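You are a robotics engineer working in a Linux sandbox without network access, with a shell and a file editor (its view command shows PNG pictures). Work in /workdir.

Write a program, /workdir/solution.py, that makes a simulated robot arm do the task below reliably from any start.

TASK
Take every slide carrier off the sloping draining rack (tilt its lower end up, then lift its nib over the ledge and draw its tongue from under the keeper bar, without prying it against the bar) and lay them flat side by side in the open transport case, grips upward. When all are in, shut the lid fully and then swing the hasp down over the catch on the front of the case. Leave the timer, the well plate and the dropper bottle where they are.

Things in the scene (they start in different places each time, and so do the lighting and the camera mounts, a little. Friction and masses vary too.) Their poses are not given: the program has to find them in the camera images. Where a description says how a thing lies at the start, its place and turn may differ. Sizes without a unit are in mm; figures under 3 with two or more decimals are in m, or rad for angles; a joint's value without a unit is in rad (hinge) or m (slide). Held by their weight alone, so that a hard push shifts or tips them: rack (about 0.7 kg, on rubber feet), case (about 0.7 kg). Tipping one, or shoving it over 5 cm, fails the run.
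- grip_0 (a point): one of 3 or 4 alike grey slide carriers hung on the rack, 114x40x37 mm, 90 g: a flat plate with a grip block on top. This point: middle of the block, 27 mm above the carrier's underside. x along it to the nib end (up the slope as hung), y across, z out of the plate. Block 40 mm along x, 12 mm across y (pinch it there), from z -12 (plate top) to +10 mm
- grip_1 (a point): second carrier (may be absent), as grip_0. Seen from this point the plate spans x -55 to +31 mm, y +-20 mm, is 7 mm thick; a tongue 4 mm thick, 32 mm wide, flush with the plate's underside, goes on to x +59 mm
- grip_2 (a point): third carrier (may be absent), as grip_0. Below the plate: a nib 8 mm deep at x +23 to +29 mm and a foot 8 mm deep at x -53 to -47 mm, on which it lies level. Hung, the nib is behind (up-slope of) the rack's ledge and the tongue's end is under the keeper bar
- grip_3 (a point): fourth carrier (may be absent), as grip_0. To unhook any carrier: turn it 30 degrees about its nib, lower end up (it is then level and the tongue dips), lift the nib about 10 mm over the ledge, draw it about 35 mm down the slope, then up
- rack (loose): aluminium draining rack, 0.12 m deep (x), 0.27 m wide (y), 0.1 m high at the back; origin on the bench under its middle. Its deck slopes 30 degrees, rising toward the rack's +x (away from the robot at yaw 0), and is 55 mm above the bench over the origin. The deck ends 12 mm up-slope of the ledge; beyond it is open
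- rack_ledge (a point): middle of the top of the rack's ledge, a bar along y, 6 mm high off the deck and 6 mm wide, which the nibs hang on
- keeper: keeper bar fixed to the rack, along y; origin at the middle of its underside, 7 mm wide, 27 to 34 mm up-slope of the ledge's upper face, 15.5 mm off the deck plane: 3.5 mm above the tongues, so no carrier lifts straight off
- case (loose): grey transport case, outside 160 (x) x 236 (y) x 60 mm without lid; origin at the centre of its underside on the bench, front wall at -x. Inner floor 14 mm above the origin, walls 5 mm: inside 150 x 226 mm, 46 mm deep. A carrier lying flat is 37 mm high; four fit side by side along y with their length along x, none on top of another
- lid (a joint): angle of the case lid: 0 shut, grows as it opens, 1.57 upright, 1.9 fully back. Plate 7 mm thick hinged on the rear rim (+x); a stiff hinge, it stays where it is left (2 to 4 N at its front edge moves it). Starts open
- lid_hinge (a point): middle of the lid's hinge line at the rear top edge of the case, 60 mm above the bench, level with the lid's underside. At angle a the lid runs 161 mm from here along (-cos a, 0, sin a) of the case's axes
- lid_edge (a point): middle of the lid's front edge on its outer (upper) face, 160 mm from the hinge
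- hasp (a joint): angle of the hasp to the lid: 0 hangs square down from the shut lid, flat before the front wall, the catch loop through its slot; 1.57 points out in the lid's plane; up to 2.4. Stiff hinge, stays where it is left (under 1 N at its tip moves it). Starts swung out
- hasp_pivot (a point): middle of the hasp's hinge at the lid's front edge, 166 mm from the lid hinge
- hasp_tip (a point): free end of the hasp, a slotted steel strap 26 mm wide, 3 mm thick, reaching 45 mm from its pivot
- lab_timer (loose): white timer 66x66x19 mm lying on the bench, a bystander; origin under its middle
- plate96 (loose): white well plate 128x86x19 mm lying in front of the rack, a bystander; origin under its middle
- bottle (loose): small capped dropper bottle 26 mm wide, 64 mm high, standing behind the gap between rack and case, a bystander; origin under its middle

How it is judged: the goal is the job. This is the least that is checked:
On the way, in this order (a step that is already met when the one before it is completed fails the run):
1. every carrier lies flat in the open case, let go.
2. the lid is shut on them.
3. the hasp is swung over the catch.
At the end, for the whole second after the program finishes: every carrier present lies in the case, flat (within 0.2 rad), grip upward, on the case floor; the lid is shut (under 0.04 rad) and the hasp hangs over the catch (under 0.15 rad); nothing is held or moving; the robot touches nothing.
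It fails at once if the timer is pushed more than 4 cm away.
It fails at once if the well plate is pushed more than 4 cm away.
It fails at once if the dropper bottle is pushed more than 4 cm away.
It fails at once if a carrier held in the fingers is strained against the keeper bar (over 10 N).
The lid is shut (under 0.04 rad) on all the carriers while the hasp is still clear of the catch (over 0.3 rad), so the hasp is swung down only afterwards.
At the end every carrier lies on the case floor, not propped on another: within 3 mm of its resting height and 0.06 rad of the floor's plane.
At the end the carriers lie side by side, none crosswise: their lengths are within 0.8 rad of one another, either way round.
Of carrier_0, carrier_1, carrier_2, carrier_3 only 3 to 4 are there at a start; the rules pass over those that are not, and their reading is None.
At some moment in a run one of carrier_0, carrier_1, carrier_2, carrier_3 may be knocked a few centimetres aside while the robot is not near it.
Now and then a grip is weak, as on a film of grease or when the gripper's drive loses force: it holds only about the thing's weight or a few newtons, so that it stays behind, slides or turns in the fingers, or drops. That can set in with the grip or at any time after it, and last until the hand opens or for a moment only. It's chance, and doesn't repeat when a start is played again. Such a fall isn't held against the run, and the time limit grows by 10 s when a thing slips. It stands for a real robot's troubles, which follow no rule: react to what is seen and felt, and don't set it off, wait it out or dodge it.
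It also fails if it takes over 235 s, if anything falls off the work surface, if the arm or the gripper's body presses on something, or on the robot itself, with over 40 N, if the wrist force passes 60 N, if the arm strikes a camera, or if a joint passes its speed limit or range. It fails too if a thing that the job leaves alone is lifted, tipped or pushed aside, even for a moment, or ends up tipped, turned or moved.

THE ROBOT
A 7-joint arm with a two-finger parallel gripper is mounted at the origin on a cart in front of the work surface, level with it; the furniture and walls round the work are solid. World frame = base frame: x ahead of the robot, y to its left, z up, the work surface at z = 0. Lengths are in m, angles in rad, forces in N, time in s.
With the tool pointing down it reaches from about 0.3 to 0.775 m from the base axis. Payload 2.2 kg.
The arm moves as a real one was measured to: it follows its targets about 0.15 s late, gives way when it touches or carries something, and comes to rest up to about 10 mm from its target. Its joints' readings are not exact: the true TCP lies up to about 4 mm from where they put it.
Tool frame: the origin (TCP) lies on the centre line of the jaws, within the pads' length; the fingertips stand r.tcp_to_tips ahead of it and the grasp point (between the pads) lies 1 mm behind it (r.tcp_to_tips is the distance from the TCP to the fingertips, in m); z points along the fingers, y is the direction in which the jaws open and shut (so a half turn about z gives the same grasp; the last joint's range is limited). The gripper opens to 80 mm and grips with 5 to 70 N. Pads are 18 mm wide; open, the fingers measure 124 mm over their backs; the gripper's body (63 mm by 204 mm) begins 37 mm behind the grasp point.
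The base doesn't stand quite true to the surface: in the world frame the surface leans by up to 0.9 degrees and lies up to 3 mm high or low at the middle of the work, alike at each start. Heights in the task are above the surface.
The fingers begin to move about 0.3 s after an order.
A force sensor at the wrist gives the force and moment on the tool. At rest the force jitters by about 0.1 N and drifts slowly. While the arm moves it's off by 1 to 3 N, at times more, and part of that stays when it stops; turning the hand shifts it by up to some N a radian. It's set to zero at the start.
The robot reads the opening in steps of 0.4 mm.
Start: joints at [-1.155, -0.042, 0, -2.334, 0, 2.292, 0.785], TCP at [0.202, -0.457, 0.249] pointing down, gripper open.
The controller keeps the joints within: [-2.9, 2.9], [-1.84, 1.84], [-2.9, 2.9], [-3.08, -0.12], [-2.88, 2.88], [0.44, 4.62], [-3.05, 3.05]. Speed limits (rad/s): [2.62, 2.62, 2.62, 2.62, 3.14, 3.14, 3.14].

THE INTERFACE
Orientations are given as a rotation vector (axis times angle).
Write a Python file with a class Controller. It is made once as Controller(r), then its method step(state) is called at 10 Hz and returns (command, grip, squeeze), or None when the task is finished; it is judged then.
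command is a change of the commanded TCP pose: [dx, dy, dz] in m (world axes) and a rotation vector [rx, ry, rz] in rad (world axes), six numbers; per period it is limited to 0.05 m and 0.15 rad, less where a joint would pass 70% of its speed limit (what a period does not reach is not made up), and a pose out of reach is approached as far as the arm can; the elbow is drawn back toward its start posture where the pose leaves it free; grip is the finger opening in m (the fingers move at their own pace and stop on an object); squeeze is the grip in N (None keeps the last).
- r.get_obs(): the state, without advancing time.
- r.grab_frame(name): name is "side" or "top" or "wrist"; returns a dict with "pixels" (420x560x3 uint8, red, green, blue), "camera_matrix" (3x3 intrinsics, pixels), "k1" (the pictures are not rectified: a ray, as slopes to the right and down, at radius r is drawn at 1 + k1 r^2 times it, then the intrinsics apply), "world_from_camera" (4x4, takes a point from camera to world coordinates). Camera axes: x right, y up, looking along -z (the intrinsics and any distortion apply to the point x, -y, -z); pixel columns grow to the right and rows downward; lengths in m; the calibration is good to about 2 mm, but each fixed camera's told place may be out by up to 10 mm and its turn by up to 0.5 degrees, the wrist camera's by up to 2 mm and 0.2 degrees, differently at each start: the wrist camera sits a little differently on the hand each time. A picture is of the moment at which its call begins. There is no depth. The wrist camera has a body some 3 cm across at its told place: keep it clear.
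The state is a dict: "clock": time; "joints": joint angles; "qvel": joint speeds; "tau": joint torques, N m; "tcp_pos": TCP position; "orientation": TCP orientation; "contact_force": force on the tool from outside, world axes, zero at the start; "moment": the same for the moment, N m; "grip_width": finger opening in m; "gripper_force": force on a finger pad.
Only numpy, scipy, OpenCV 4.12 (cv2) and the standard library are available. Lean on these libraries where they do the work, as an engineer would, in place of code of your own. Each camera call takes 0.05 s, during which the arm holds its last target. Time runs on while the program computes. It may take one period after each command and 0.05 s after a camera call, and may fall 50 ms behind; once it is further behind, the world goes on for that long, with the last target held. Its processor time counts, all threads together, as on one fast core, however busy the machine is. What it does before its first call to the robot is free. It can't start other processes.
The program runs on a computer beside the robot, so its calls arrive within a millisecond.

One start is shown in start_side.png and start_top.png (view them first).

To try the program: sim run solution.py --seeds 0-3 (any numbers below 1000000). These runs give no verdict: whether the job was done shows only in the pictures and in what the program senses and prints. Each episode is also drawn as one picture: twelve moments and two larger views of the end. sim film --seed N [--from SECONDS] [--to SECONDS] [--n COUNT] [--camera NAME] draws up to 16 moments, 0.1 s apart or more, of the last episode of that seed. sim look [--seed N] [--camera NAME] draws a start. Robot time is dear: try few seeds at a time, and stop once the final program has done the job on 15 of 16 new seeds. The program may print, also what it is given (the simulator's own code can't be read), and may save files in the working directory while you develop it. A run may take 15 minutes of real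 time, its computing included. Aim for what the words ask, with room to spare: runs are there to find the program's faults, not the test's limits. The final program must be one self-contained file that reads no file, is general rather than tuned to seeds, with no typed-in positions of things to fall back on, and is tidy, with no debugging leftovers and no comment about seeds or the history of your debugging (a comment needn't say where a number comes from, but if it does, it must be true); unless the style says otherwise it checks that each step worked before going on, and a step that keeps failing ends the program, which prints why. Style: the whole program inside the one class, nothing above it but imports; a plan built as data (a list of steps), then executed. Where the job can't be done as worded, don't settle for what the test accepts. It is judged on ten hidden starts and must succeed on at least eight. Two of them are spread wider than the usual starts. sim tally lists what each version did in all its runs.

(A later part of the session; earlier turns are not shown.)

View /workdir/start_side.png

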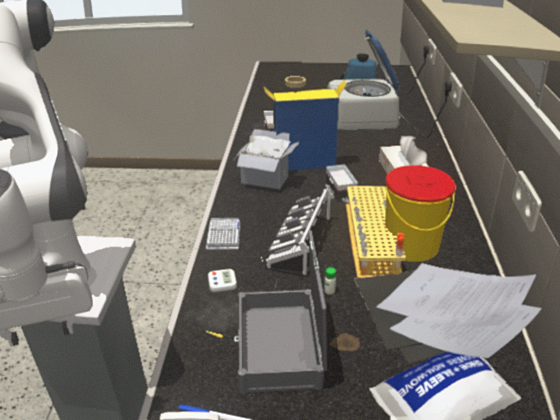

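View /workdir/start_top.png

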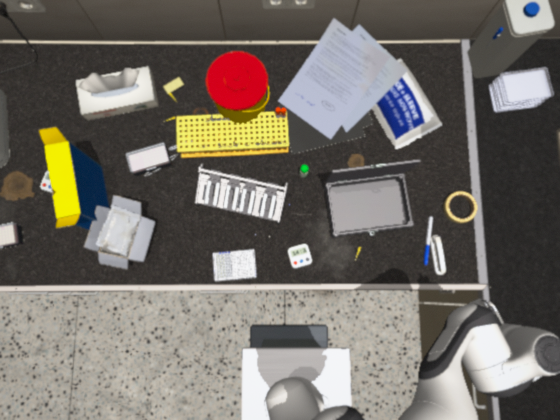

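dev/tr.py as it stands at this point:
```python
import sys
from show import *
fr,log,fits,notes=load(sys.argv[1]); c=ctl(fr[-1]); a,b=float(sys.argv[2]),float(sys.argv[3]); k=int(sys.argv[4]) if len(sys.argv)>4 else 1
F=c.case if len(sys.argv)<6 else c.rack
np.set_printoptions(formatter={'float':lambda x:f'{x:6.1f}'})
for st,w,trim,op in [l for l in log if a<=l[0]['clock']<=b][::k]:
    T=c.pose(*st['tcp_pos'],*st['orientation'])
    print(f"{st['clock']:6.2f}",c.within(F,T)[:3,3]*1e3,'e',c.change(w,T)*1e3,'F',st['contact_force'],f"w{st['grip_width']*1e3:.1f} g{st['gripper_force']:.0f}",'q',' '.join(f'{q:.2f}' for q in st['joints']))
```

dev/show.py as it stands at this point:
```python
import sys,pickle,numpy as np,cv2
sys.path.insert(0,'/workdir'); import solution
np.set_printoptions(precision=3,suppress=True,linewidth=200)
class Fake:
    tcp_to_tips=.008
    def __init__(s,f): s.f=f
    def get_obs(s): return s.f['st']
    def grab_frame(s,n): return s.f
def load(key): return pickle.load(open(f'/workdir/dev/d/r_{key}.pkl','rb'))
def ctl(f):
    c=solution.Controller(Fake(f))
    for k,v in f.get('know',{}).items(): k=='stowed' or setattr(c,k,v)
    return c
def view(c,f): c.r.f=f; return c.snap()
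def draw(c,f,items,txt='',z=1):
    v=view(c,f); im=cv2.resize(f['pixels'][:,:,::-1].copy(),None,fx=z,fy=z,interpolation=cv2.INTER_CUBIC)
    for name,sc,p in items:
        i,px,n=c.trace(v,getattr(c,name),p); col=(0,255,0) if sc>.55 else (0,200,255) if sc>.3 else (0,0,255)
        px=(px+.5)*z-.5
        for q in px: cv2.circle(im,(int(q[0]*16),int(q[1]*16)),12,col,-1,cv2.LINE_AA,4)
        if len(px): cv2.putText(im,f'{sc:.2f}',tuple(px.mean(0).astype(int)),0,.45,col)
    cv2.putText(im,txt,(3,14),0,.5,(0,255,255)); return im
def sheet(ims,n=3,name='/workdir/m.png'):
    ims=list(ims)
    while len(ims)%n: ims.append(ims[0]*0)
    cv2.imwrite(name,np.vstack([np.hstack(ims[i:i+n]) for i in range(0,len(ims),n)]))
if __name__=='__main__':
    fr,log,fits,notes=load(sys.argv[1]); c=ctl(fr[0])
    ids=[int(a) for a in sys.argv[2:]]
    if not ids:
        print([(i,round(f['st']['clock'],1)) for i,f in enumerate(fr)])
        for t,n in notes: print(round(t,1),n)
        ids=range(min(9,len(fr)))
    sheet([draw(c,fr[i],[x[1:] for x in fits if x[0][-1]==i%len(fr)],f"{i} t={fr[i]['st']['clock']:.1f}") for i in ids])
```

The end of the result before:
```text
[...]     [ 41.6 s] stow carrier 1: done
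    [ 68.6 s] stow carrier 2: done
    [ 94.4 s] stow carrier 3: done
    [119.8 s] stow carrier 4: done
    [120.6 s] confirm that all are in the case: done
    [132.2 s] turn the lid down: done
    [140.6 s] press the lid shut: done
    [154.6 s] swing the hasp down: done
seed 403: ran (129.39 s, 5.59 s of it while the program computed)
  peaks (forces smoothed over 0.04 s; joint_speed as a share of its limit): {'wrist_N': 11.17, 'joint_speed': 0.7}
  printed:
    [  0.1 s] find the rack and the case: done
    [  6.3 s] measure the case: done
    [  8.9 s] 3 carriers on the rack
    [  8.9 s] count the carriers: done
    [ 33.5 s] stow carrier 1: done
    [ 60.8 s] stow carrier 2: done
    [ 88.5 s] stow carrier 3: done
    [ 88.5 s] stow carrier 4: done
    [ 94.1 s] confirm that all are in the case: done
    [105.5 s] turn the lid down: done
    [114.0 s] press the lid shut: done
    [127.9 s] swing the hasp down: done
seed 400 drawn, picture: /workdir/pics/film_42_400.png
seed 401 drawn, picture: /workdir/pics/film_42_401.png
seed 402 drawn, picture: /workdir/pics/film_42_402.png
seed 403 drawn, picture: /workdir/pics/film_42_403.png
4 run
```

```bash
cd /workdir; sim run solution.py --seeds 404-407 | grep -v ": done" ; cat > dev/ends.py <<'E'
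import sys,glob,os,cv2,numpy as np
rows=[]
for s in sys.argv[1:]:
    im=cv2.imread(max(glob.glob(f'/workdir/pics/film_*_{s}.png'),key=os.path.getmtime))
    w,t=im[675:,:600],im[675:,600:]
    z=cv2.resize(w[140:265,235:335],(240,300),interpolation=cv2.INTER_CUBIC)
    r=np.hstack([cv2.resize(t[110:335,170:500],(440,300)),z]); cv2.putText(r,s,(5,25),0,.8,(0,255,255),2); rows.append(r)
cv2.imwrite('/workdir/m.png',np.vstack([np.hstack(rows[i:i+2]) for i in range(0,len(rows),2)]))
E
python3 dev/ends.py 400 401 402 403 404 405 406 407; sim tally | tail -2
```

View /workdir/m.png

```text
seed 404: ran (195.07 s, 7.17 s of it while the program computed)
  peaks (forces smoothed over 0.04 s; joint_speed as a share of its limit): {'wrist_N': 15.65, 'joint_speed': 0.7}
  printed:
    [  9.0 s] 4 carriers on the rack
    [ 18.2 s] stow carrier 1: try 1 failed: the grip is not firm
    [ 33.7 s] stow carrier 1: try 2 failed: the carrier has shifted in the fingers
    [ 50.5 s] stow carrier 1: try 3 failed: the carrier has shifted in the fingers
seed 405: ran (146.5 s, 6.3 s of it while the program computed)
  peaks (forces smoothed over 0.04 s; joint_speed as a share of its limit): {'wrist_N': 13.6, 'joint_speed': 0.69}
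  printed:
    [  8.7 s] 4 carriers on the rack
seed 406: ran (165.82 s, 7.22 s of it while the program computed)
  peaks (forces smoothed over 0.04 s; joint_speed as a share of its limit): {'wrist_N': 11.14, 'joint_speed': 0.7}
  printed:
    [  8.8 s] 4 carriers on the rack
    [ 18.8 s] stow carrier 1: try 1 failed: the grip is not firm
    [ 81.0 s] stow carrier 3: try 1 failed: the grip is not firm
seed 407: ran (199.79 s, 8.54 s of it while the program computed)
  peaks (forces smoothed over 0.04 s; joint_speed as a share of its limit): {'wrist_N': 14.81, 'joint_speed': 0.69}
  printed:
    [  8.7 s] 4 carriers on the rack
    [ 35.0 s] stow carrier 1: try 1 failed: only 0 carriers lie well in the case
    [ 94.4 s] stow carrier 3: try 1 failed: the grip has gone weak
    [102.8 s] stow carrier 3: try 2 failed: the grip is not firm
    [111.1 s] stow carrier 3: try 3 failed: the grip is not firm
seed 404 drawn, picture: /workdir/pics/film_46_404.png
seed 405 drawn, picture: /workdir/pics/film_46_405.png
seed 406 drawn, picture: /workdir/pics/film_46_406.png
seed 407 drawn, picture: /workdir/pics/film_46_407.png
4 run
version 11, dev/weak.py: 3 runs, on seeds 302-304; peak wrist force 14 N, highest fall 100 mm, largest shift of a thing to be left alone 6 mm
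version 12, solution.py as it stands: 8 runs, on seeds 400-407; peak wrist force 16 N, highest fall 0 mm, largest shift of a thing to be left alone 0 mm
```

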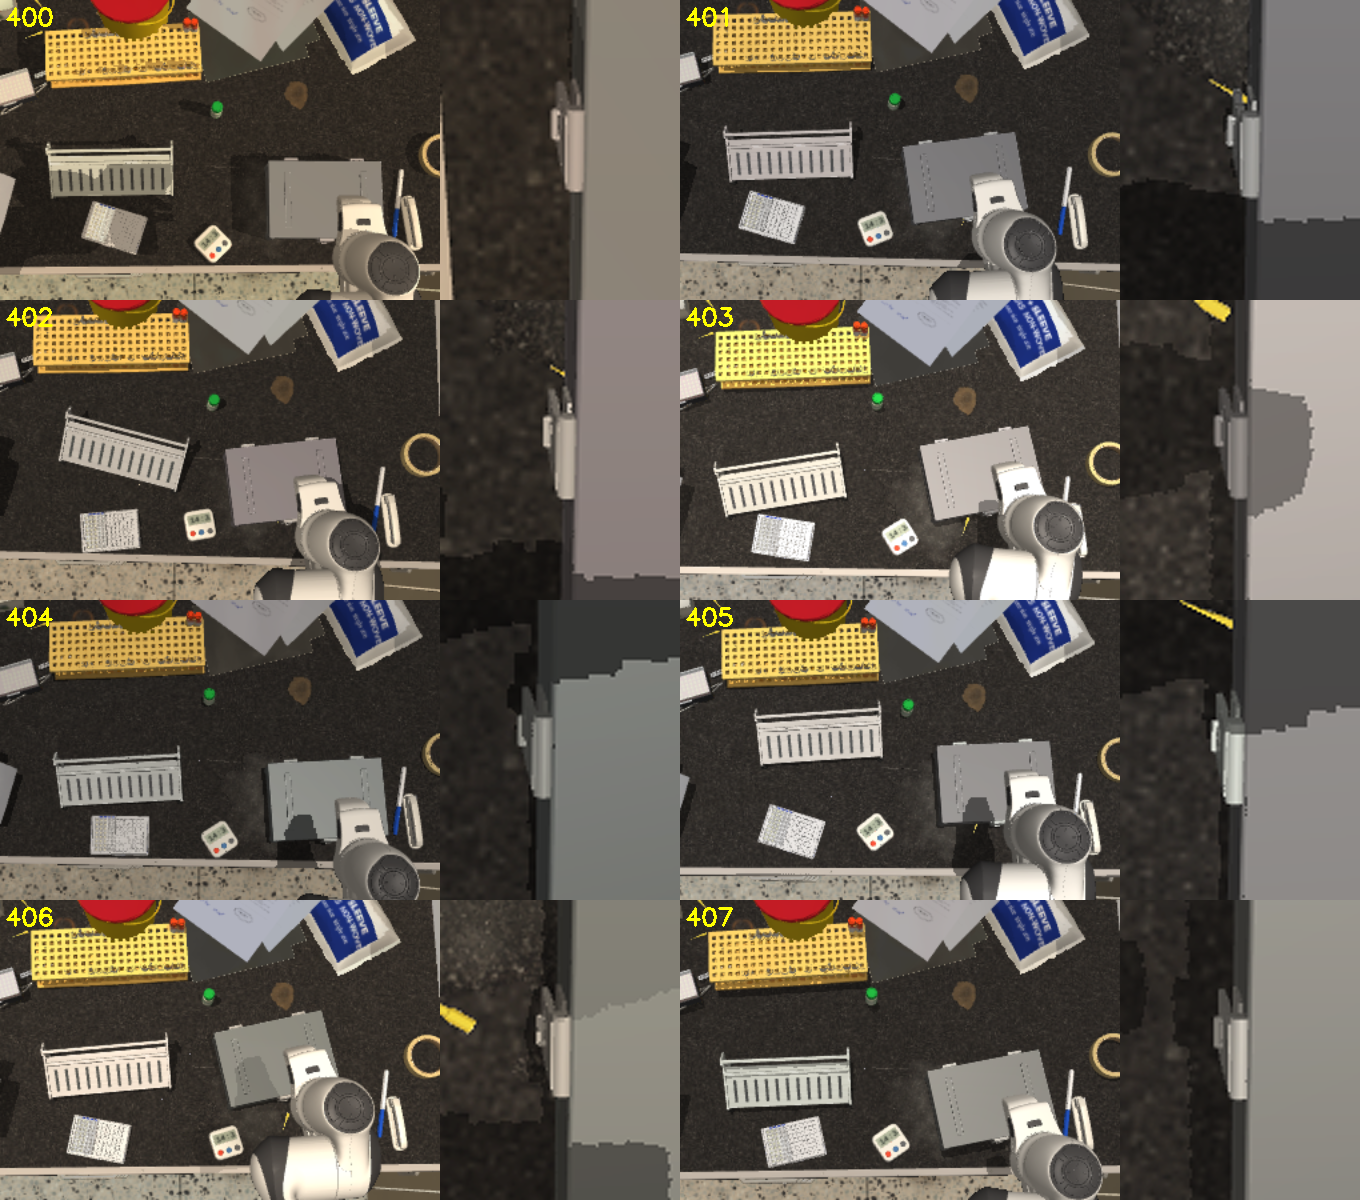

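```bash
cd /workdir; cat > dev/first.py <<'E'
import importlib.util
spec=importlib.util.spec_from_file_location('w','/workdir/dev/wrap.py'); w=importlib.util.module_from_spec(spec); spec.loader.exec_module(w)
class Controller(w.Controller):
    def execute(s,plan): return super().execute(plan[:4])
E
sim run dev/first.py --seeds 404,407; sim film --seed 407 --help | head -5
```

```text
seed 404: ran (36.17 s, 2.57 s of it while the program computed)
  peaks (forces smoothed over 0.04 s; joint_speed as a share of its limit): {'wrist_N': 9.16, 'joint_speed': 0.69}
  printed:
    [  0.1 s] find the rack and the case: done
    [  6.3 s]   lid_inner 1.67 score 0.87
    [  6.3 s] measure the case: done
    [  8.9 s] 4 carriers on the rack
    [  8.9 s] count the carriers: done
    [ 34.4 s] stow carrier 1: done
    key 6443
seed 407: ran (36.03 s, 2.02 s of it while the program computed)
  peaks (forces smoothed over 0.04 s; joint_speed as a share of its limit): {'wrist_N': 9.02, 'joint_speed': 0.69}
  printed:
    [  0.1 s] find the rack and the case: done
    [  6.1 s]   lid_inner 1.71 score 0.87
    [  6.1 s] measure the case: done
    [  8.8 s] 4 carriers on the rack
    [  8.8 s] count the carriers: done
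    [ 34.4 s] stow carrier 1: done
    key 5522
seed 404 drawn, picture: /workdir/pics/film_48_404.png
seed 407 drawn, picture: /workdir/pics/film_48_407.png
2 run
usage: sim film [-h] [--seed SEED] [--from START] [--to STOP] [--n N]
                [--camera CAMERA]

options:
  -h, --help       show this help message and exit
```

```bash
cd /workdir/dev; python3 show.py 6443; python3 show.py 5522;  python3 tr.py 6443 16 24 2 r | cut -c1-125; python3 - <<'E'
from show import *
ims=[]
for key,ids in (('6443',(5,6,7)),('5522',(7,8,9))):
    fr,log,fits,notes=load(key); c=ctl(fr[0])
    for i in ids:
        F=[x[1:] for x in fits if x[0][-1]==i and x[1]=='strips']; print(key,i,[round(float(x[1]),2) for x in F])
        ims.append(draw(c,fr[i],sorted(F,key=lambda x:-x[1])[:1],f'{key} {i}'))
sheet(ims,3)
E
```

View /workdir/m.png

View /workdir/pics/film_46_407.png

```text
[(0, 0.1), (1, 6.3), (2, 8.9), (3, 11.9), (4, 16.4), (5, 19.8), (6, 21.2), (7, 22.4), (8, 25.7), (9, 34.4)]
8.9 seen [-1.2 86.  30.6] [-1.  28.  29.4] [ -1.  -93.4  28.6] [ -1.3 -25.4  32. ]
11.9 seen [ 0.3 28.5 29.4] [  0.6 -92.8  29.6] [  0.4 -25.1  29.6] [-1.2 86.  30.6]
15.2 touch False [ 29.875 347.88   79.815]
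16.4 hold True [1.225 2.364 2.47 ] -0.000 0.94
19.8 hold True [1.251 2.401 2.35 ] 0.004 0.95
21.2 hold True [1.242 2.433 2.356] 0.005 0.95
22.4 hold True [1.199 2.452 2.677] -0.004 0.95
25.7 hold True [1.223 2.576 2.392] 0.004 0.94
25.7 seen 
31.7 touch True [ -7.022 -80.426  39.474]
34.4 seen [ -7.2 -79.4  40.9]
[(0, 0.1), (1, 6.1), (2, 8.8), (3, 11.7), (4, 16.3), (5, 19.7), (6, 21.3), (7, 22.5), (8, 25.8), (9, 34.4)]
8.8 seen [-1.3 23.6 30.4] [ -1.  -24.5  29.4] [-1.3 92.8 28.9] [ -1.1 -90.2  27.7]
11.7 seen [ 0.1 24.3 28.8] [  0.1 -24.1  29.5] [  0.3 -89.1  29.2] [-1.3 92.8 28.9]
15.0 touch False [ 75.545 329.199  79.809]
16.3 hold True [1.098 0.374 1.924] 0.009 0.94
19.7 hold True [1.077 0.394 2.008] 0.007 0.94
21.3 hold True [1.11  0.417 1.871] 0.011 0.94
22.5 hold True [1.073 0.455 1.829] 0.014 0.94
25.8 hold True [0.993 0.468 2.142] 0.008 0.95
25.8 seen 
31.6 touch True [ -7.037 -80.585  39.808]
34.4 seen [ -7.  -80.2  40.9]
 16.00 [ -14.6  -92.5   82.7] e [   0.7    0.4   -0.0    2.5   -1.5    2.5] F [   0.2    1.0   -0.0] w29.9 g0 q -0.49 0.44 0.
 16.20 [ -14.4  -92.5   82.9] e [   0.9    0.4    0.2    1.7   -2.7    2.7] F [   0.1    0.4    0.2] w14.4 g0 q -0.50 0.44 0.
 16.40 [ -14.4  -92.6   82.8] e [   0.9    0.3    0.1    1.4   -2.9    3.0] F [   0.3    0.6    0.1] w11.7 g30 q -0.50 0.44 0
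 16.65 [ -14.4  -92.6   82.8] e [   0.9    0.3    0.1    2.0   -2.7    3.7] F [   0.3    0.3    0.1] w11.7 g30 q -0.51 0.45 0
 16.85 [ -14.4  -92.6   82.8] e [   0.8    0.3   -0.1    1.3   -4.5    3.4] F [   0.6    0.4   -0.4] w11.7 g30 q -0.51 0.45 0
 17.05 [ -14.4  -92.5   82.9] e [   0.4    0.3   -1.0   -0.1  -14.1    6.5] F [   0.5    0.3   -0.5] w11.7 g30 q -0.51 0.45 0
 17.25 [ -14.0  -91.7   83.1] e [   0.3    1.0   -2.3   -2.2  -27.0    4.8] F [  -3.8   -0.6    3.3] w11.7 g30 q -0.51 0.45 0
 17.45 [ -13.5  -91.2   84.1] e [  -0.0    1.5   -3.4    0.0  -32.8   -1.1] F [  -4.9   -0.7    6.0] w11.7 g30 q -0.51 0.44 0
 17.65 [ -13.0  -91.3   85.9] e [  -0.3    1.3   -3.9    8.8  -30.5   -1.2] F [  -4.9   -0.0    6.4] w11.7 g30 q -0.49 0.43 0
 17.85 [ -12.1  -91.1   88.1] e [  -0.3    1.5   -3.8    5.8  -27.4   -2.7] F [  -5.1   -0.1    4.6] w11.7 g30 q -0.45 0.41 0
 18.05 [  -8.7  -92.0   91.6] e [   2.2    0.8   -2.5   11.4  -30.4   -1.8] F [  -2.8    1.0    3.9] w11.7 g30 q -0.44 0.40 0
 18.25 [  -6.9  -93.3   93.8] e [   3.1   -0.5   -2.2   13.8  -36.7    0.8] F [  -2.5   -0.1    2.8] w11.7 g30 q -0.44 0.39 0
 18.45 [  -6.4  -92.9   95.6] e [   2.5   -0.1   -2.4    0.9  -34.7    0.2] F [  -0.7    1.0    0.3] w11.7 g30 q -0.44 0.37 0
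 18.65 [  -8.9  -92.9   95.5] e [  -1.3   -0.4   -4.4   -3.6  -27.0    0.7] F [  -0.9    0.3   -0.3] w11.7 g30 q -0.45 0.37 0
 18.85 [  -6.6  -94.1   98.1] e [  -0.1   -1.5   -3.7   -2.5  -28.3    0.1] F [  -0.1    0.4   -1.1] w11.7 g30 q -0.45 0.37 0
 19.05 [  -5.2  -95.6  100.5] e [   0.2   -2.9   -2.9    0.1  -25.3    0.1] F [   0.5   -0.2   -1.1] w11.7 g30 q -0.45 0.37 0
 19.25 [  -4.7  -94.0  102.8] e [  -0.4   -1.4   -1.8    2.7  -13.6    1.9] F [   0.4    0.7   -2.3] w11.7 g30 q -0.43 0.37 0
 19.45 [  -4.5  -91.0  104.6] e [  -0.9    1.5   -0.9    3.7   -1.0    3.8] F [  -0.1    0.4   -1.0] w11.7 g30 q -0.40 0.36 0
 19.65 [  -3.3  -91.6  105.4] e [   0.0    1.0   -0.4    0.5    6.7    2.4] F [  -0.2    0.7   -1.4] w11.7 g30 q -0.36 0.36 0
 19.90 [  -2.5  -93.2  106.4] e [   0.9   -0.5    0.4   -7.2    8.1   -0.7] F [  -0.1    0.2   -1.5] w11.7 g30 q -0.32 0.35 0
 20.10 [  -2.5  -92.2  107.0] e [   0.8    0.5    0.2   -7.2    9.5    1.5] F [  -0.5    0.5   -1.5] w11.7 g30 q -0.29 0.34 0
 20.30 [  -2.6  -92.5  107.6] e [   0.7    0.1    0.1   -5.5   11.7    2.6] F [  -0.2    0.9   -1.1] w11.7 g30 q -0.26 0.34 0
 20.50 [  -3.6  -93.7  108.2] e [  -0.2   -1.1   -0.0   -7.5   13.5   -0.8] F [   0.1    0.5   -1.4] w11.7 g30 q -0.23 0.33 0
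 20.70 [  -4.7  -93.2  109.1] e [  -1.3   -0.6    0.3   -8.6   14.6    0.1] F [  -0.4    0.5   -1.4] w11.7 g30 q -0.20 0.32 0
 20.90 [  -5.3  -92.8  108.8] e [  -2.0   -0.3    0.0   -6.3   12.3    2.1] F [  -0.2    0.5   -1.1] w11.7 g30 q -0.17 0.32 0
 21.10 [  -5.0  -93.4  107.2] e [  -1.6   -0.9   -1.6   -3.0    7.3   -0.1] F [   0.1    0.9   -1.6] w11.7 g30 q -0.15 0.32 0
 21.35 [  -2.0  -92.3  110.2] e [   2.3    0.5    1.4    0.3   -5.9   -0.4] F [  -0.5    0.5   -1.5] w11.7 g30 q -0.12 0.31 0
 21.55 [  -4.6  -92.2  109.9] e [   4.6    0.8    1.2   -0.5   -2.5    0.7] F [  -0.7    0.2   -1.3] w11.7 g30 q -0.10 0.30 0
 21.75 [ -10.5  -92.6  108.4] e [   6.5    0.4   -0.3   -0.0    2.1    0.0] F [  -0.2    0.4   -1.7] w11.7 g30 q -0.08 0.29 0
 21.95 [ -18.8  -92.1  108.2] e [   6.0    0.9    0.2   -0.2    2.8   -1.5] F [   0.0    0.1   -0.6] w11.7 g30 q -0.06 0.27 0
 22.15 [ -27.5  -92.3  107.8] e [   5.0    0.7    1.0   -1.2    2.2   -0.4] F [   0.1    1.3   -1.7] w11.7 g30 q -0.05 0.25 0
 22.35 [ -35.5  -92.8  106.6] e [   1.9   -0.0    0.7   -1.7    1.3    0.5] F [  -0.4    0.8   -0.7] w11.7 g30 q -0.03 0.24 0
 22.60 [ -40.5  -92.9  106.2] e [  -1.3   -0.3   -1.5   -2.5   -0.5   -0.0] F [  -0.4    1.0   -1.9] w11.7 g30 q -0.01 0.23 0
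 22.80 [ -41.4  -93.2  108.4] e [   1.3   -0.4   -9.0   -2.5   -0.8    1.1] F [  -0.1   -0.1   -2.2] w11.7 g30 q -0.00 0.22 0
 23.00 [ -41.6  -93.0  118.4] e [   3.8   -0.0  -15.1    2.5  -14.4    1.1] F [  -0.8   -0.2   -0.7] w11.7 g30 q 0.01 0.19 0.
 23.20 [ -42.5  -93.0  135.9] e [   2.9   -0.1   -8.0    3.7  -24.3    1.1] F [  -0.1    0.4   -2.2] w11.7 g30 q 0.02 0.14 0.
 23.40 [ -42.0  -92.8  149.9] e [   3.4    3.4    1.2    2.4  -29.2    2.9] F [  -0.1    0.6   -0.3] w11.7 g30 q 0.03 0.10 0.
 23.60 [ -44.3 -101.9  152.8] e [   2.1   19.0   -1.5   -0.6   -9.9    8.4] F [   0.3    2.7   -1.7] w11.7 g30 q 0.03 0.09 0.
 23.80 [ -48.0 -134.5  154.0] e [   1.3   32.0   -3.2   -3.5    9.3   13.4] F [  -1.4    0.2   -1.4] w11.7 g30 q 0.03 0.07 0.
 24.00 [ -52.6 -184.8  159.1] e [   0.9   30.1    1.9   -2.1   19.6   11.2] F [   0.8    0.1   -0.8] w11.7 g30 q -0.02 0.04 0
6443 5 [0.95]
6443 6 [0.95]
6443 7 [0.95]
5522 7 [0.94]
5522 8 [0.95, 0.4, 0.31, 0.28, 0.45, 0.45, 0.45, 0.3, 0.32, 0.24, 0.29, 0.22, 0.09, 0.29, 0.2, 0.23, 0.43, 0.36, 0.31, 0.27, 0.18, 0.1, 0.0, 0.0, 0.0, 0.21, 0.28, 0.41, 0.2, 0.07, 0.06]
5522 9 [0.97, 0.93, 0.6, 0.52, 0.41, 0.59, 0.5, 0.36, 0.33, 0.48, 0.48, 0.43, 0.5, 0.5, 0.44, 0.36, 0.32, 0.38, 0.22, 0.43, 0.21, 0.35, 0.25, 0.6, 0.59, 0.47, 0.58, 0.37, 0.23, 0.24, 0.39, 0.39, 0.28]
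```

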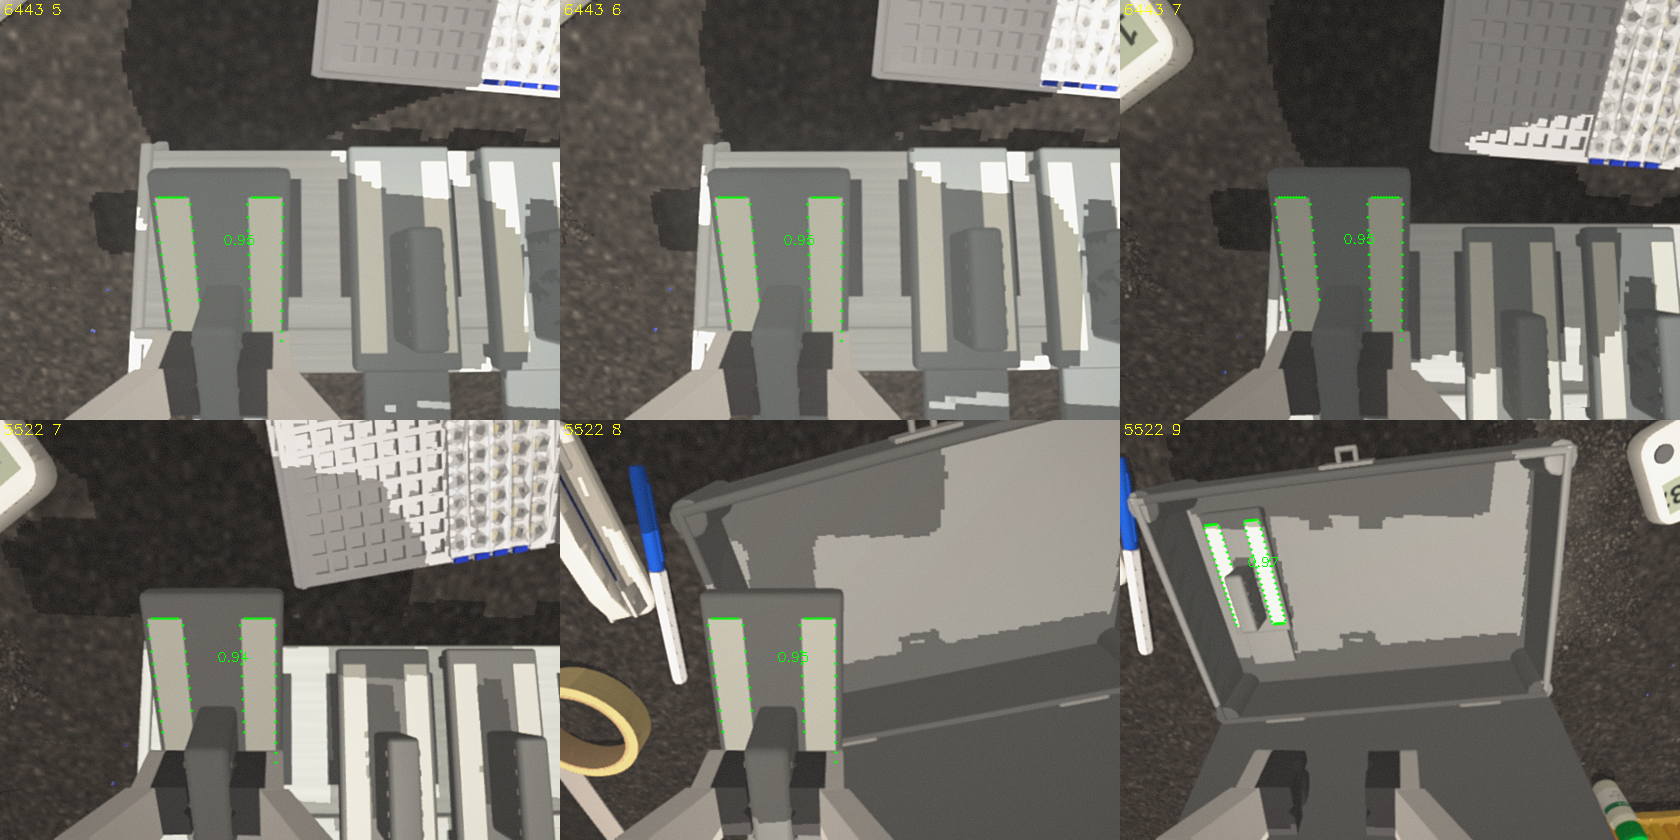

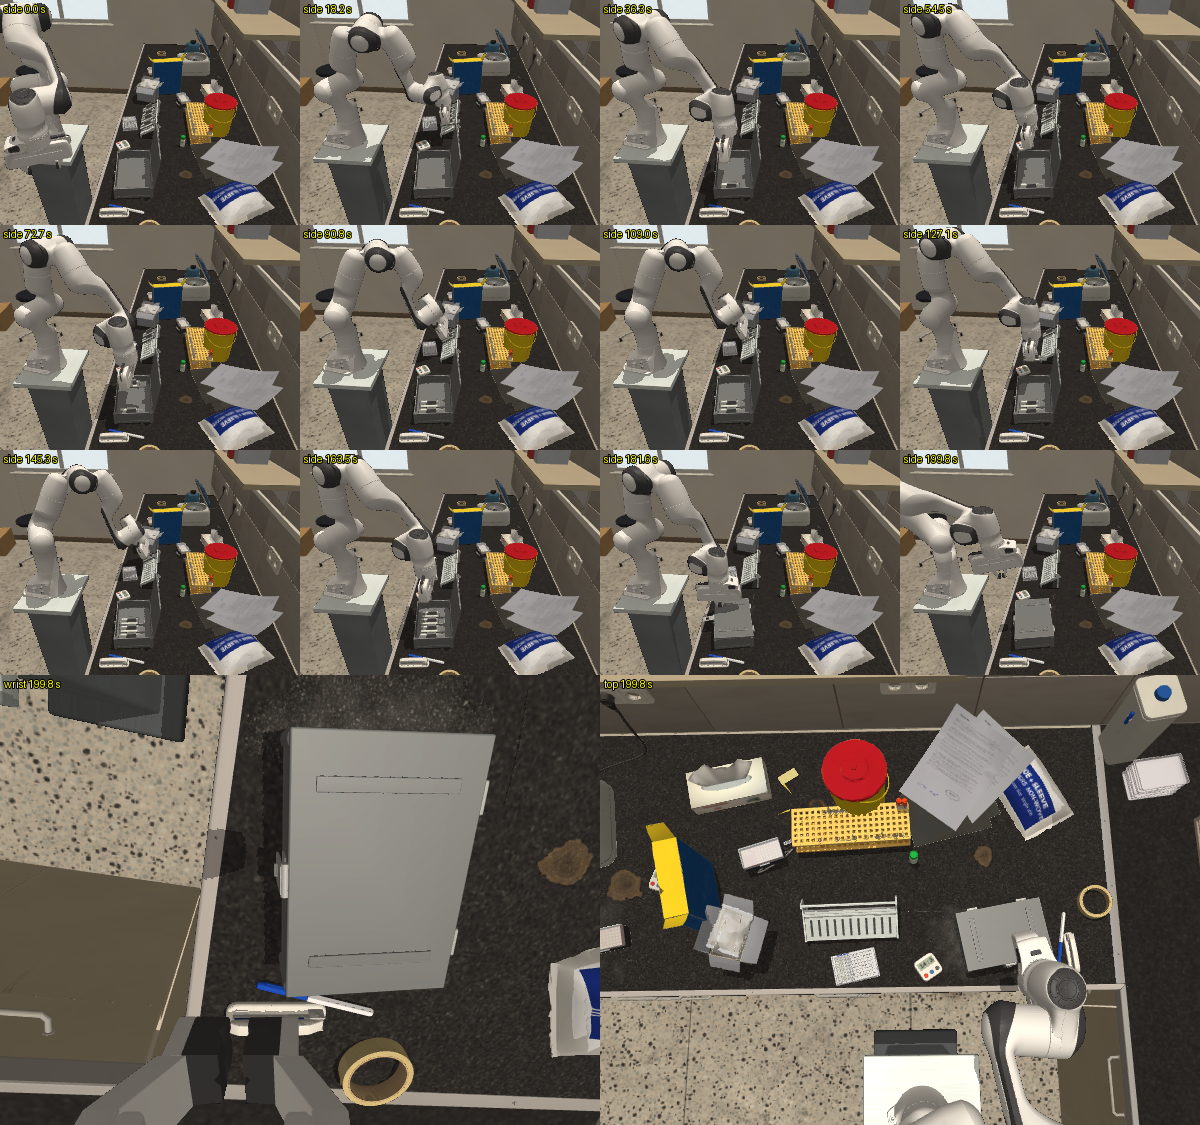

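```bash
cd /workdir/dev; cat > t_noise.py <<'E'
from show import *
import re
R=[];S=[]
for key in '8126 4171 929 8076 9054 5572 3886 7725 7766 4542 5092 7919 4139 5741 4685 6443 5522'.split():
    fr,log,fits,notes=load(key); c=ctl(fr[-1])
    for i in sorted({x[0][-1] for x in fits if x[1]=='case_model'}):
        if i+1>=len(fr): continue
        k=fr[i+1]['know']
        if fr[i]['know']['held'] is not None: continue
        for p in k['inside']:
            l=c.within(k['case'],p); R.append((int(key),i,l[1,3]*1e3,l[2,3]*1e3-41,c.lean(l)))
    H=[(t,np.array([float(x) for x in re.findall(r'-?\d+\.\d*',n)])) for t,n in notes if n.startswith('hold True')]
    for (t0,a),(t1,b) in zip(H,H[1:]):
        if t1-t0<5.5 and len(a)==len(b)==5: S.append((int(key),t1,*(b-a)[:4]))
R=np.array(R); S=np.array(S); print(len(R),R[:,3].std()); print(R[np.argsort(-abs(R[:,3]))[:10]]); print(R[np.argsort(-R[:,4])[:6]])
print(len(S)); print(S[np.argsort(-np.linalg.norm(S[:,2:5],axis=1))[:8]])
E
python3 t_noise.py
```

```text
171 1.2256322059231044
[[4542.      30.     -32.146    3.366    0.019]
 [4685.      14.     -80.631   -2.948    0.007]
 [7766.      44.     -36.433   -2.508    0.024]
 [7766.      32.     -82.38    -2.456    0.009]
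 [4685.      43.     -80.655   -2.413    0.009]
 [7725.      21.     -78.486    2.376    0.009]
 [5572.      20.     -80.212   -2.274    0.012]
 [4685.      43.     -33.825   -2.259    0.013]
 [4542.      31.     -32.243    2.227    0.013]
 [3886.      26.     -35.946   -2.221    0.006]]
[[5741.      47.       7.808   -1.067    0.043]
 [4139.      34.      18.505    0.155    0.043]
 [4542.      16.     -31.87     1.943    0.036]
 [5741.      47.     -83.188   -2.075    0.036]
 [4542.      31.      57.582    0.004    0.035]
 [8076.      20.     -35.615   -1.861    0.035]]
198
[[7725.      46.883    3.167    0.022    2.648    0.032]
 [ 929.      46.742   -0.5     -0.024    3.48     0.022]
 [3886.      69.125    0.67     0.016    2.867    0.015]
 [4685.      93.642    0.871    0.034    2.798    0.012]
 [7919.      45.392    2.229   -0.185   -1.621    0.033]
 [7919.      20.025    0.769   -0.143    2.544    0.019]
 [5741.     157.083    0.22     0.337   -1.076    0.02 ]
 [ 929.      89.933   -0.24     0.002    0.79    -0.019]]
```

```bash
cd /workdir; sim run solution.py --seeds 408-411 | grep -v -E "(case|carriers|carrier [1-4]|down|shut): done$|drawn" ; sim run solution.py --seeds 412-415 | grep -v -E "(case|carriers|carrier [1-4]|lid down|shut): done$|drawn"; python3 dev/ends.py 408 409 410 411 412 413 414 415; sim tally | tail -3; cmp solution.py dev/final_a.py
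```

View /workdir/m.png

```text
seed 408: ran (166.7 s, 8.1 s of it while the program computed)
  peaks (forces smoothed over 0.04 s; joint_speed as a share of its limit): {'wrist_N': 13.48, 'joint_speed': 0.7}
  printed:
    [  8.6 s] 4 carriers on the rack
    [ 96.3 s] stow carrier 4: try 1 failed: the grip has gone weak
    [120.2 s] stow carrier 4: try 2 failed: only 3 carriers lie well in the case
    [122.2 s] stow carrier 4: try 3 failed: only 3 carriers lie well in the case
seed 409: stopped at 37.33 s: the force at the wrist passed 60 N (37.33 s, 2.33 s of it while the program computed)
  peaks (forces smoothed over 0.04 s; joint_speed as a share of its limit): {'wrist_N': 65.95, 'joint_speed': 0.71}
  printed:
    [  8.5 s] 4 carriers on the rack
seed 410: ran (165.78 s, 5.93 s of it while the program computed)
  peaks (forces smoothed over 0.04 s; joint_speed as a share of its limit): {'wrist_N': 12.2, 'joint_speed': 0.7}
  printed:
    [  9.0 s] 4 carriers on the rack
    [149.7 s] swing the hasp down: try 1 failed: the hasp is not to be seen
seed 411: ran (146.52 s, 5.77 s of it while the program computed)
  peaks (forces smoothed over 0.04 s; joint_speed as a share of its limit): {'wrist_N': 10.6, 'joint_speed': 0.7}
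  printed:
    [  9.0 s] 3 carriers on the rack
    [ 52.0 s] stow carrier 2: try 1 failed: the grip has gone weak
4 run
seed 412: ran (129.86 s, 5.66 s of it while the program computed)
  peaks (forces smoothed over 0.04 s; joint_speed as a share of its limit): {'wrist_N': 15.78, 'joint_speed': 0.69}
  printed:
    [  9.0 s] 3 carriers on the rack
    [128.4 s] swing the hasp down: done
seed 413: ran (132.95 s, 6.05 s of it while the program computed)
  peaks (forces smoothed over 0.04 s; joint_speed as a share of its limit): {'wrist_N': 15.33, 'joint_speed': 0.7}
  printed:
    [  8.4 s] 3 carriers on the rack
    [ 68.0 s] stow carrier 3: try 1 failed: the grip is not firm
    [131.5 s] swing the hasp down: done
seed 414: ran (177.89 s, 7.39 s of it while the program computed)
  peaks (forces smoothed over 0.04 s; joint_speed as a share of its limit): {'wrist_N': 13.48, 'joint_speed': 0.69}
  printed:
    [  9.1 s] 4 carriers on the rack
    [ 80.5 s] stow carrier 3: try 1 failed: the grip has gone weak
    [116.7 s] stow carrier 4: try 1 failed: the grip is not firm
    [176.4 s] swing the hasp down: done
seed 415: ran (127.34 s, 4.84 s of it while the program computed)
  peaks (forces smoothed over 0.04 s; joint_speed as a share of its limit): {'wrist_N': 13.8, 'joint_speed': 0.7}
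  printed:
    [  8.8 s] 3 carriers on the rack
    [125.9 s] swing the hasp down: done
4 run
version 11, dev/weak.py: 3 runs, on seeds 302-304; peak wrist force 14 N, highest fall 100 mm, largest shift of a thing to be left alone 6 mm
version 12, solution.py as it stands: 16 runs, on seeds 400-415; peak wrist force 66 N, highest fall 0 mm, largest shift of a thing to be left alone 0 mm
version 13, dev/first.py: 2 runs, on seeds 404,407; peak wrist force 9 N, highest fall 0 mm, largest shift of a thing to be left alone 0 mm
```

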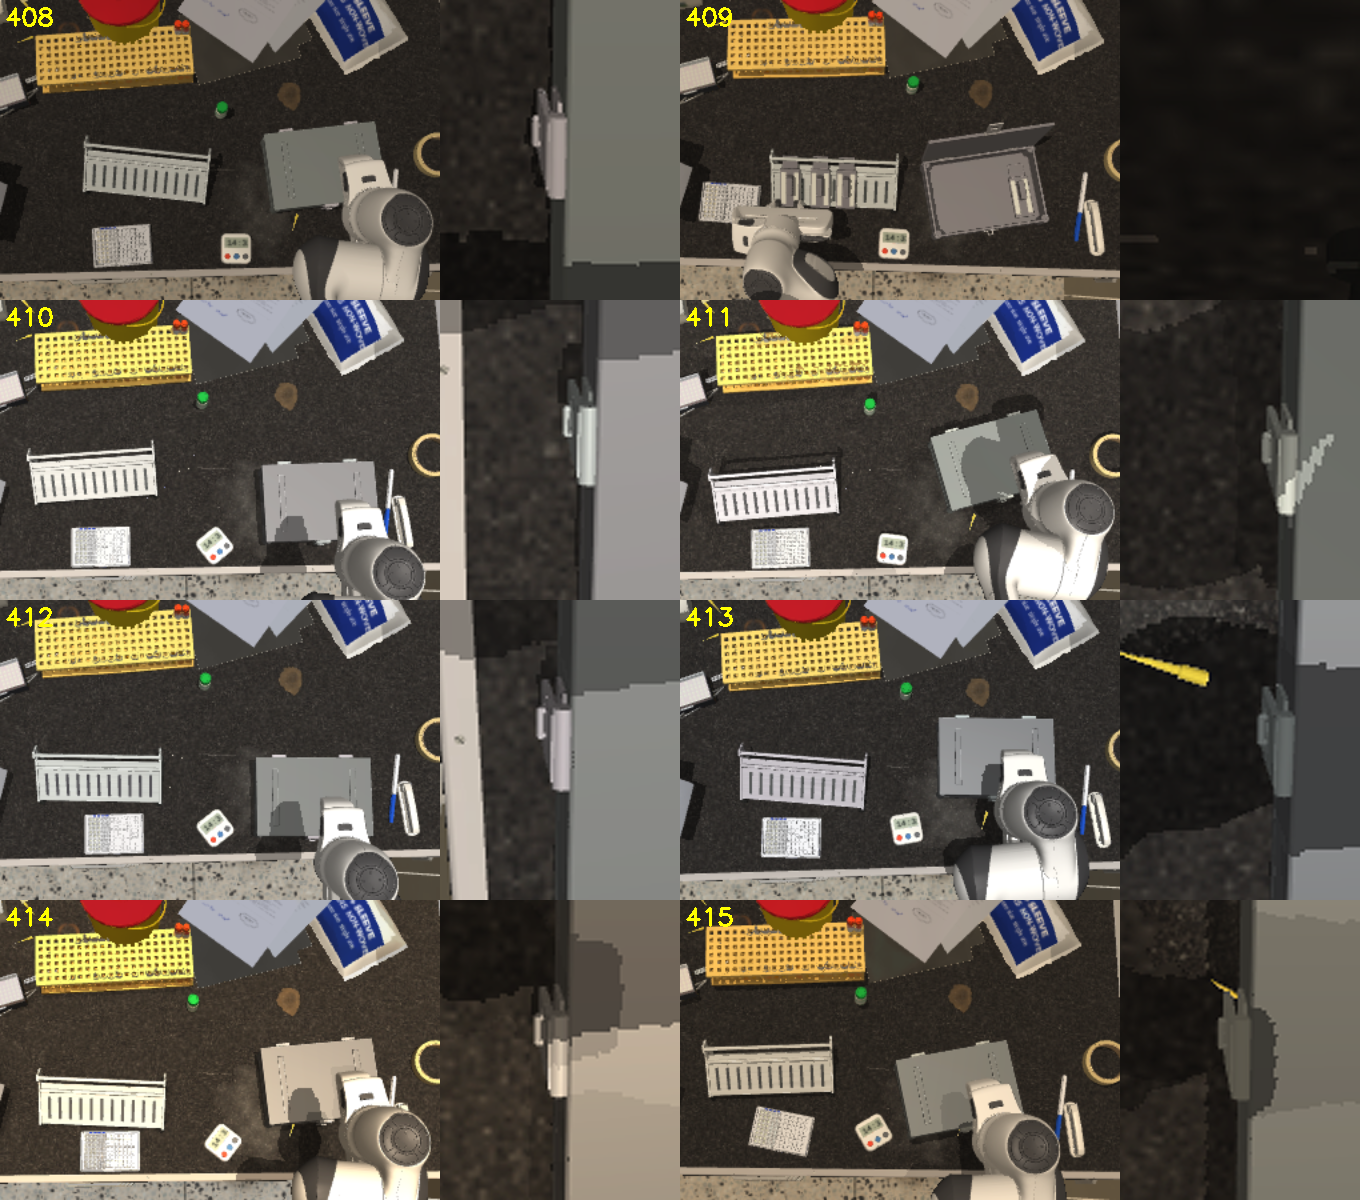

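```bash
cd /workdir; sim film --seed 409 --from 34 --to 37.3 --n 12 --camera side; sim film --seed 408 --from 114 --to 127 --n 12 --camera wrist; ls -t pics | head -3
```

```text
picture: /workdir/pics/part_5_409.png
picture: /workdir/pics/part_6_408.png
part_6_408.png
part_5_409.png
film_56_415.png
```

View /workdir/pics/part_5_409.png

View /workdir/pics/part_6_408.png

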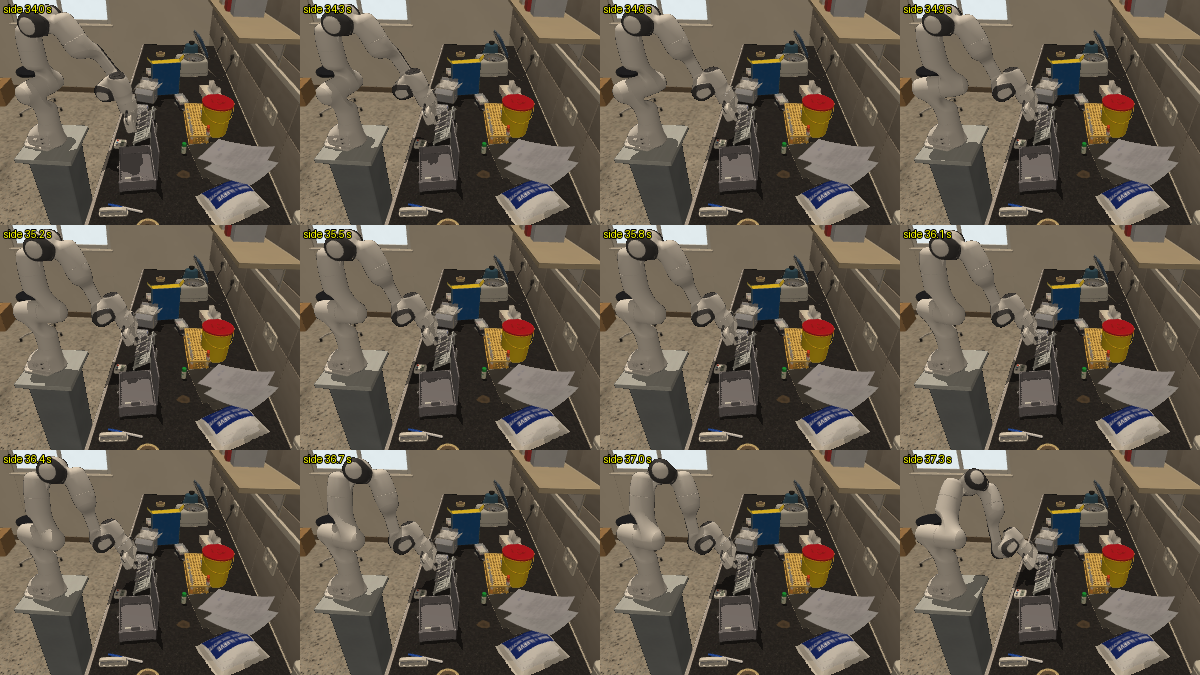

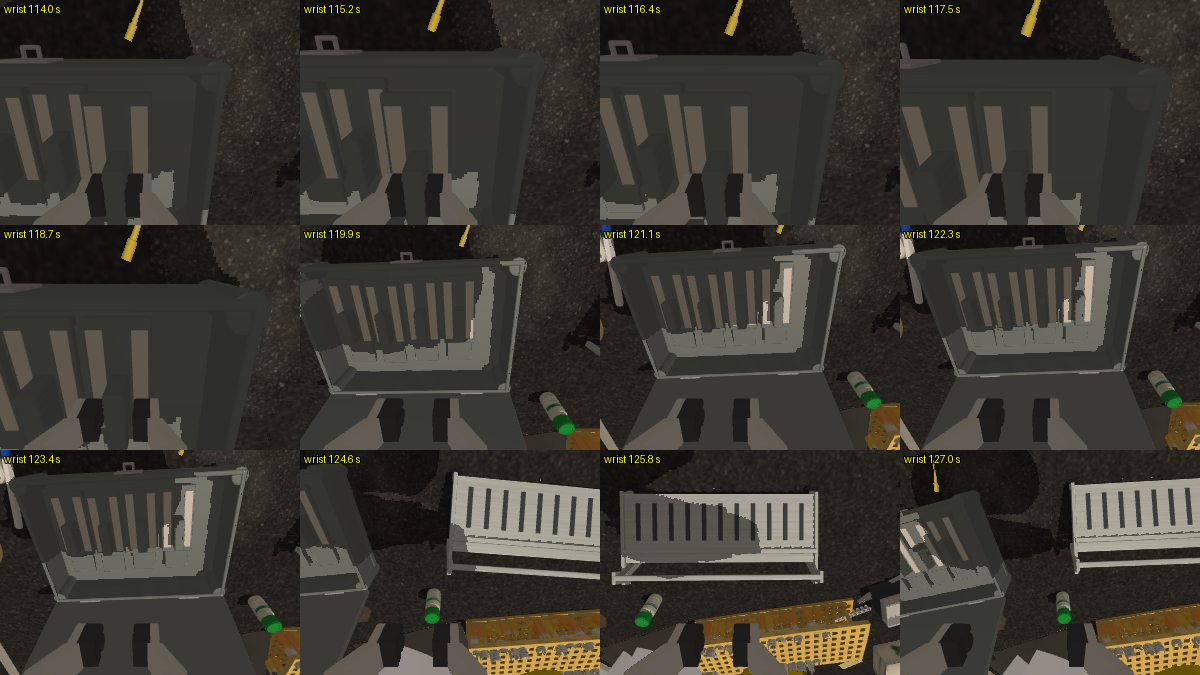

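```bash
cd /workdir; cat > dev/second.py <<'E'
import importlib.util, numpy as np
spec=importlib.util.spec_from_file_location('w','/workdir/dev/wrap.py'); w=importlib.util.module_from_spec(spec); spec.loader.exec_module(w)
class Controller(w.Controller):
    def step(s,st):
        o=super().step(st)
        if np.linalg.norm(st['contact_force'])>20 or (s.inside and s.held is not None and s.stowed()==1 and st['tcp_pos'][1]>0 and st['tcp_pos'][2]>.14) or st['clock']>70: print('key',s.save()); return None
        if s.inside and st['tcp_pos'][1]>.05:
            print(f"{st['clock']:.1f}",(s.within(s.rack,s.tcp())[:3,3]*1e3).round(),'e',(s.change(s.wanted[-1],s.tcp())*1e3).round(),'lead',(s.change(s.tcp(),s.target)*1e3).round(),'q',np.round(st['joints'],2),f"sv {np.linalg.svd(s.jacobian())[1][-1]:.3f} F{np.linalg.norm(st['contact_force']):.0f}")
        return o
E
sim run dev/second.py --seeds 409
```

```text
seed 409: stopped at 37.36 s: the force at the wrist passed 60 N (37.36 s, 2.35 s of it while the program computed)
  peaks (forces smoothed over 0.04 s; joint_speed as a share of its limit): {'wrist_N': 61.64, 'joint_speed': 0.71}
  printed:
    [  0.1 s] find the rack and the case: done
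    [  6.3 s]   lid_inner 1.60 score 0.90
    [  6.3 s] measure the case: done
    [  8.5 s] 4 carriers on the rack
    [  8.5 s] count the carriers: done
    [ 32.8 s] stow carrier 1: done
    36.0 [-43. -68. 161.] e [  1. -41.  28.  14.  61.   3.] lead [ -23.   34.  -64.    5. -170.   -5.] q [-1.84 -0.07  1.92 -2.79 -0.24  3.28 -2.01] sv 0.013 F0
    36.1 [-44. -63. 159.] e [  1. -37.  26.  14.  55.   1.] lead [ -22.   38.  -68.    2. -177.   -2.] q [-1.87 -0.08  1.96 -2.79 -0.24  3.29 -1.99] sv 0.016 F2
    36.2 [-45. -57. 156.] e [ -0. -31.  23.  13.  47.  -1.] lead [ -22.   45.  -73.   -2. -188.    2.] q [-1.89 -0.11  2.   -2.79 -0.24  3.32 -1.96] sv 0.021 F2
    36.4 [-46. -50. 152.] e [ -3. -23.  21.  12.  36.  -3.] lead [ -22.   54.  -81.   -6. -202.    5.] q [-1.91 -0.13  2.03 -2.79 -0.25  3.34 -1.93] sv 0.028 F1
    36.8 [-49. -36. 135.] e [ -7. -10.   8. -19.   7. -11.] lead [ -20.   71.  -85.   14. -217.   20.] q [-1.91 -0.26  2.1  -2.79 -0.25  3.43 -1.82] sv 0.057 F1
    36.9 [-49. -29. 135.] e [-11.  -2.  13.  -7.  -3.  -8.] lead [ -20.   92. -106.   -6. -249.   20.] q [-1.91 -0.27  2.11 -2.79 -0.25  3.45 -1.8 ] sv 0.060 F2
    37.0 [-53.  -6. 128.] e [-19.  21.  14.  11. -18.   2.] lead [ -14.   94. -122.  -30. -271.   11.] q [-1.9  -0.31  2.16 -2.78 -0.25  3.49 -1.74] sv 0.072 F1
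    37.1 [-57.  27. 112.] e [-26.  53.   5.  19. -38.   4.] lead [  -6.   86. -131.  -47. -284.   13.] q [-1.87 -0.4   2.22 -2.76 -0.21  3.54 -1.65] sv 0.096 F1
    37.2 [-58.  60.  92.] e [-29.  87. -11.  14. -67.   1.] lead [  -1.   68. -141.  -59. -277.   16.] q [-1.81 -0.53  2.28 -2.71 -0.14  3.58 -1.56] sv 0.124 F3
    37.3 [-56.  87.  66.] e [-28. 114. -36.  -8. -95.  -4.] lead [   2.   30. -110.  -31. -248.   29.] q [-1.76 -0.67  2.32 -2.64 -0.08  3.6  -1.48] sv 0.154 F3
seed 409 drawn, picture: /workdir/pics/film_57_409.png
1 run
```

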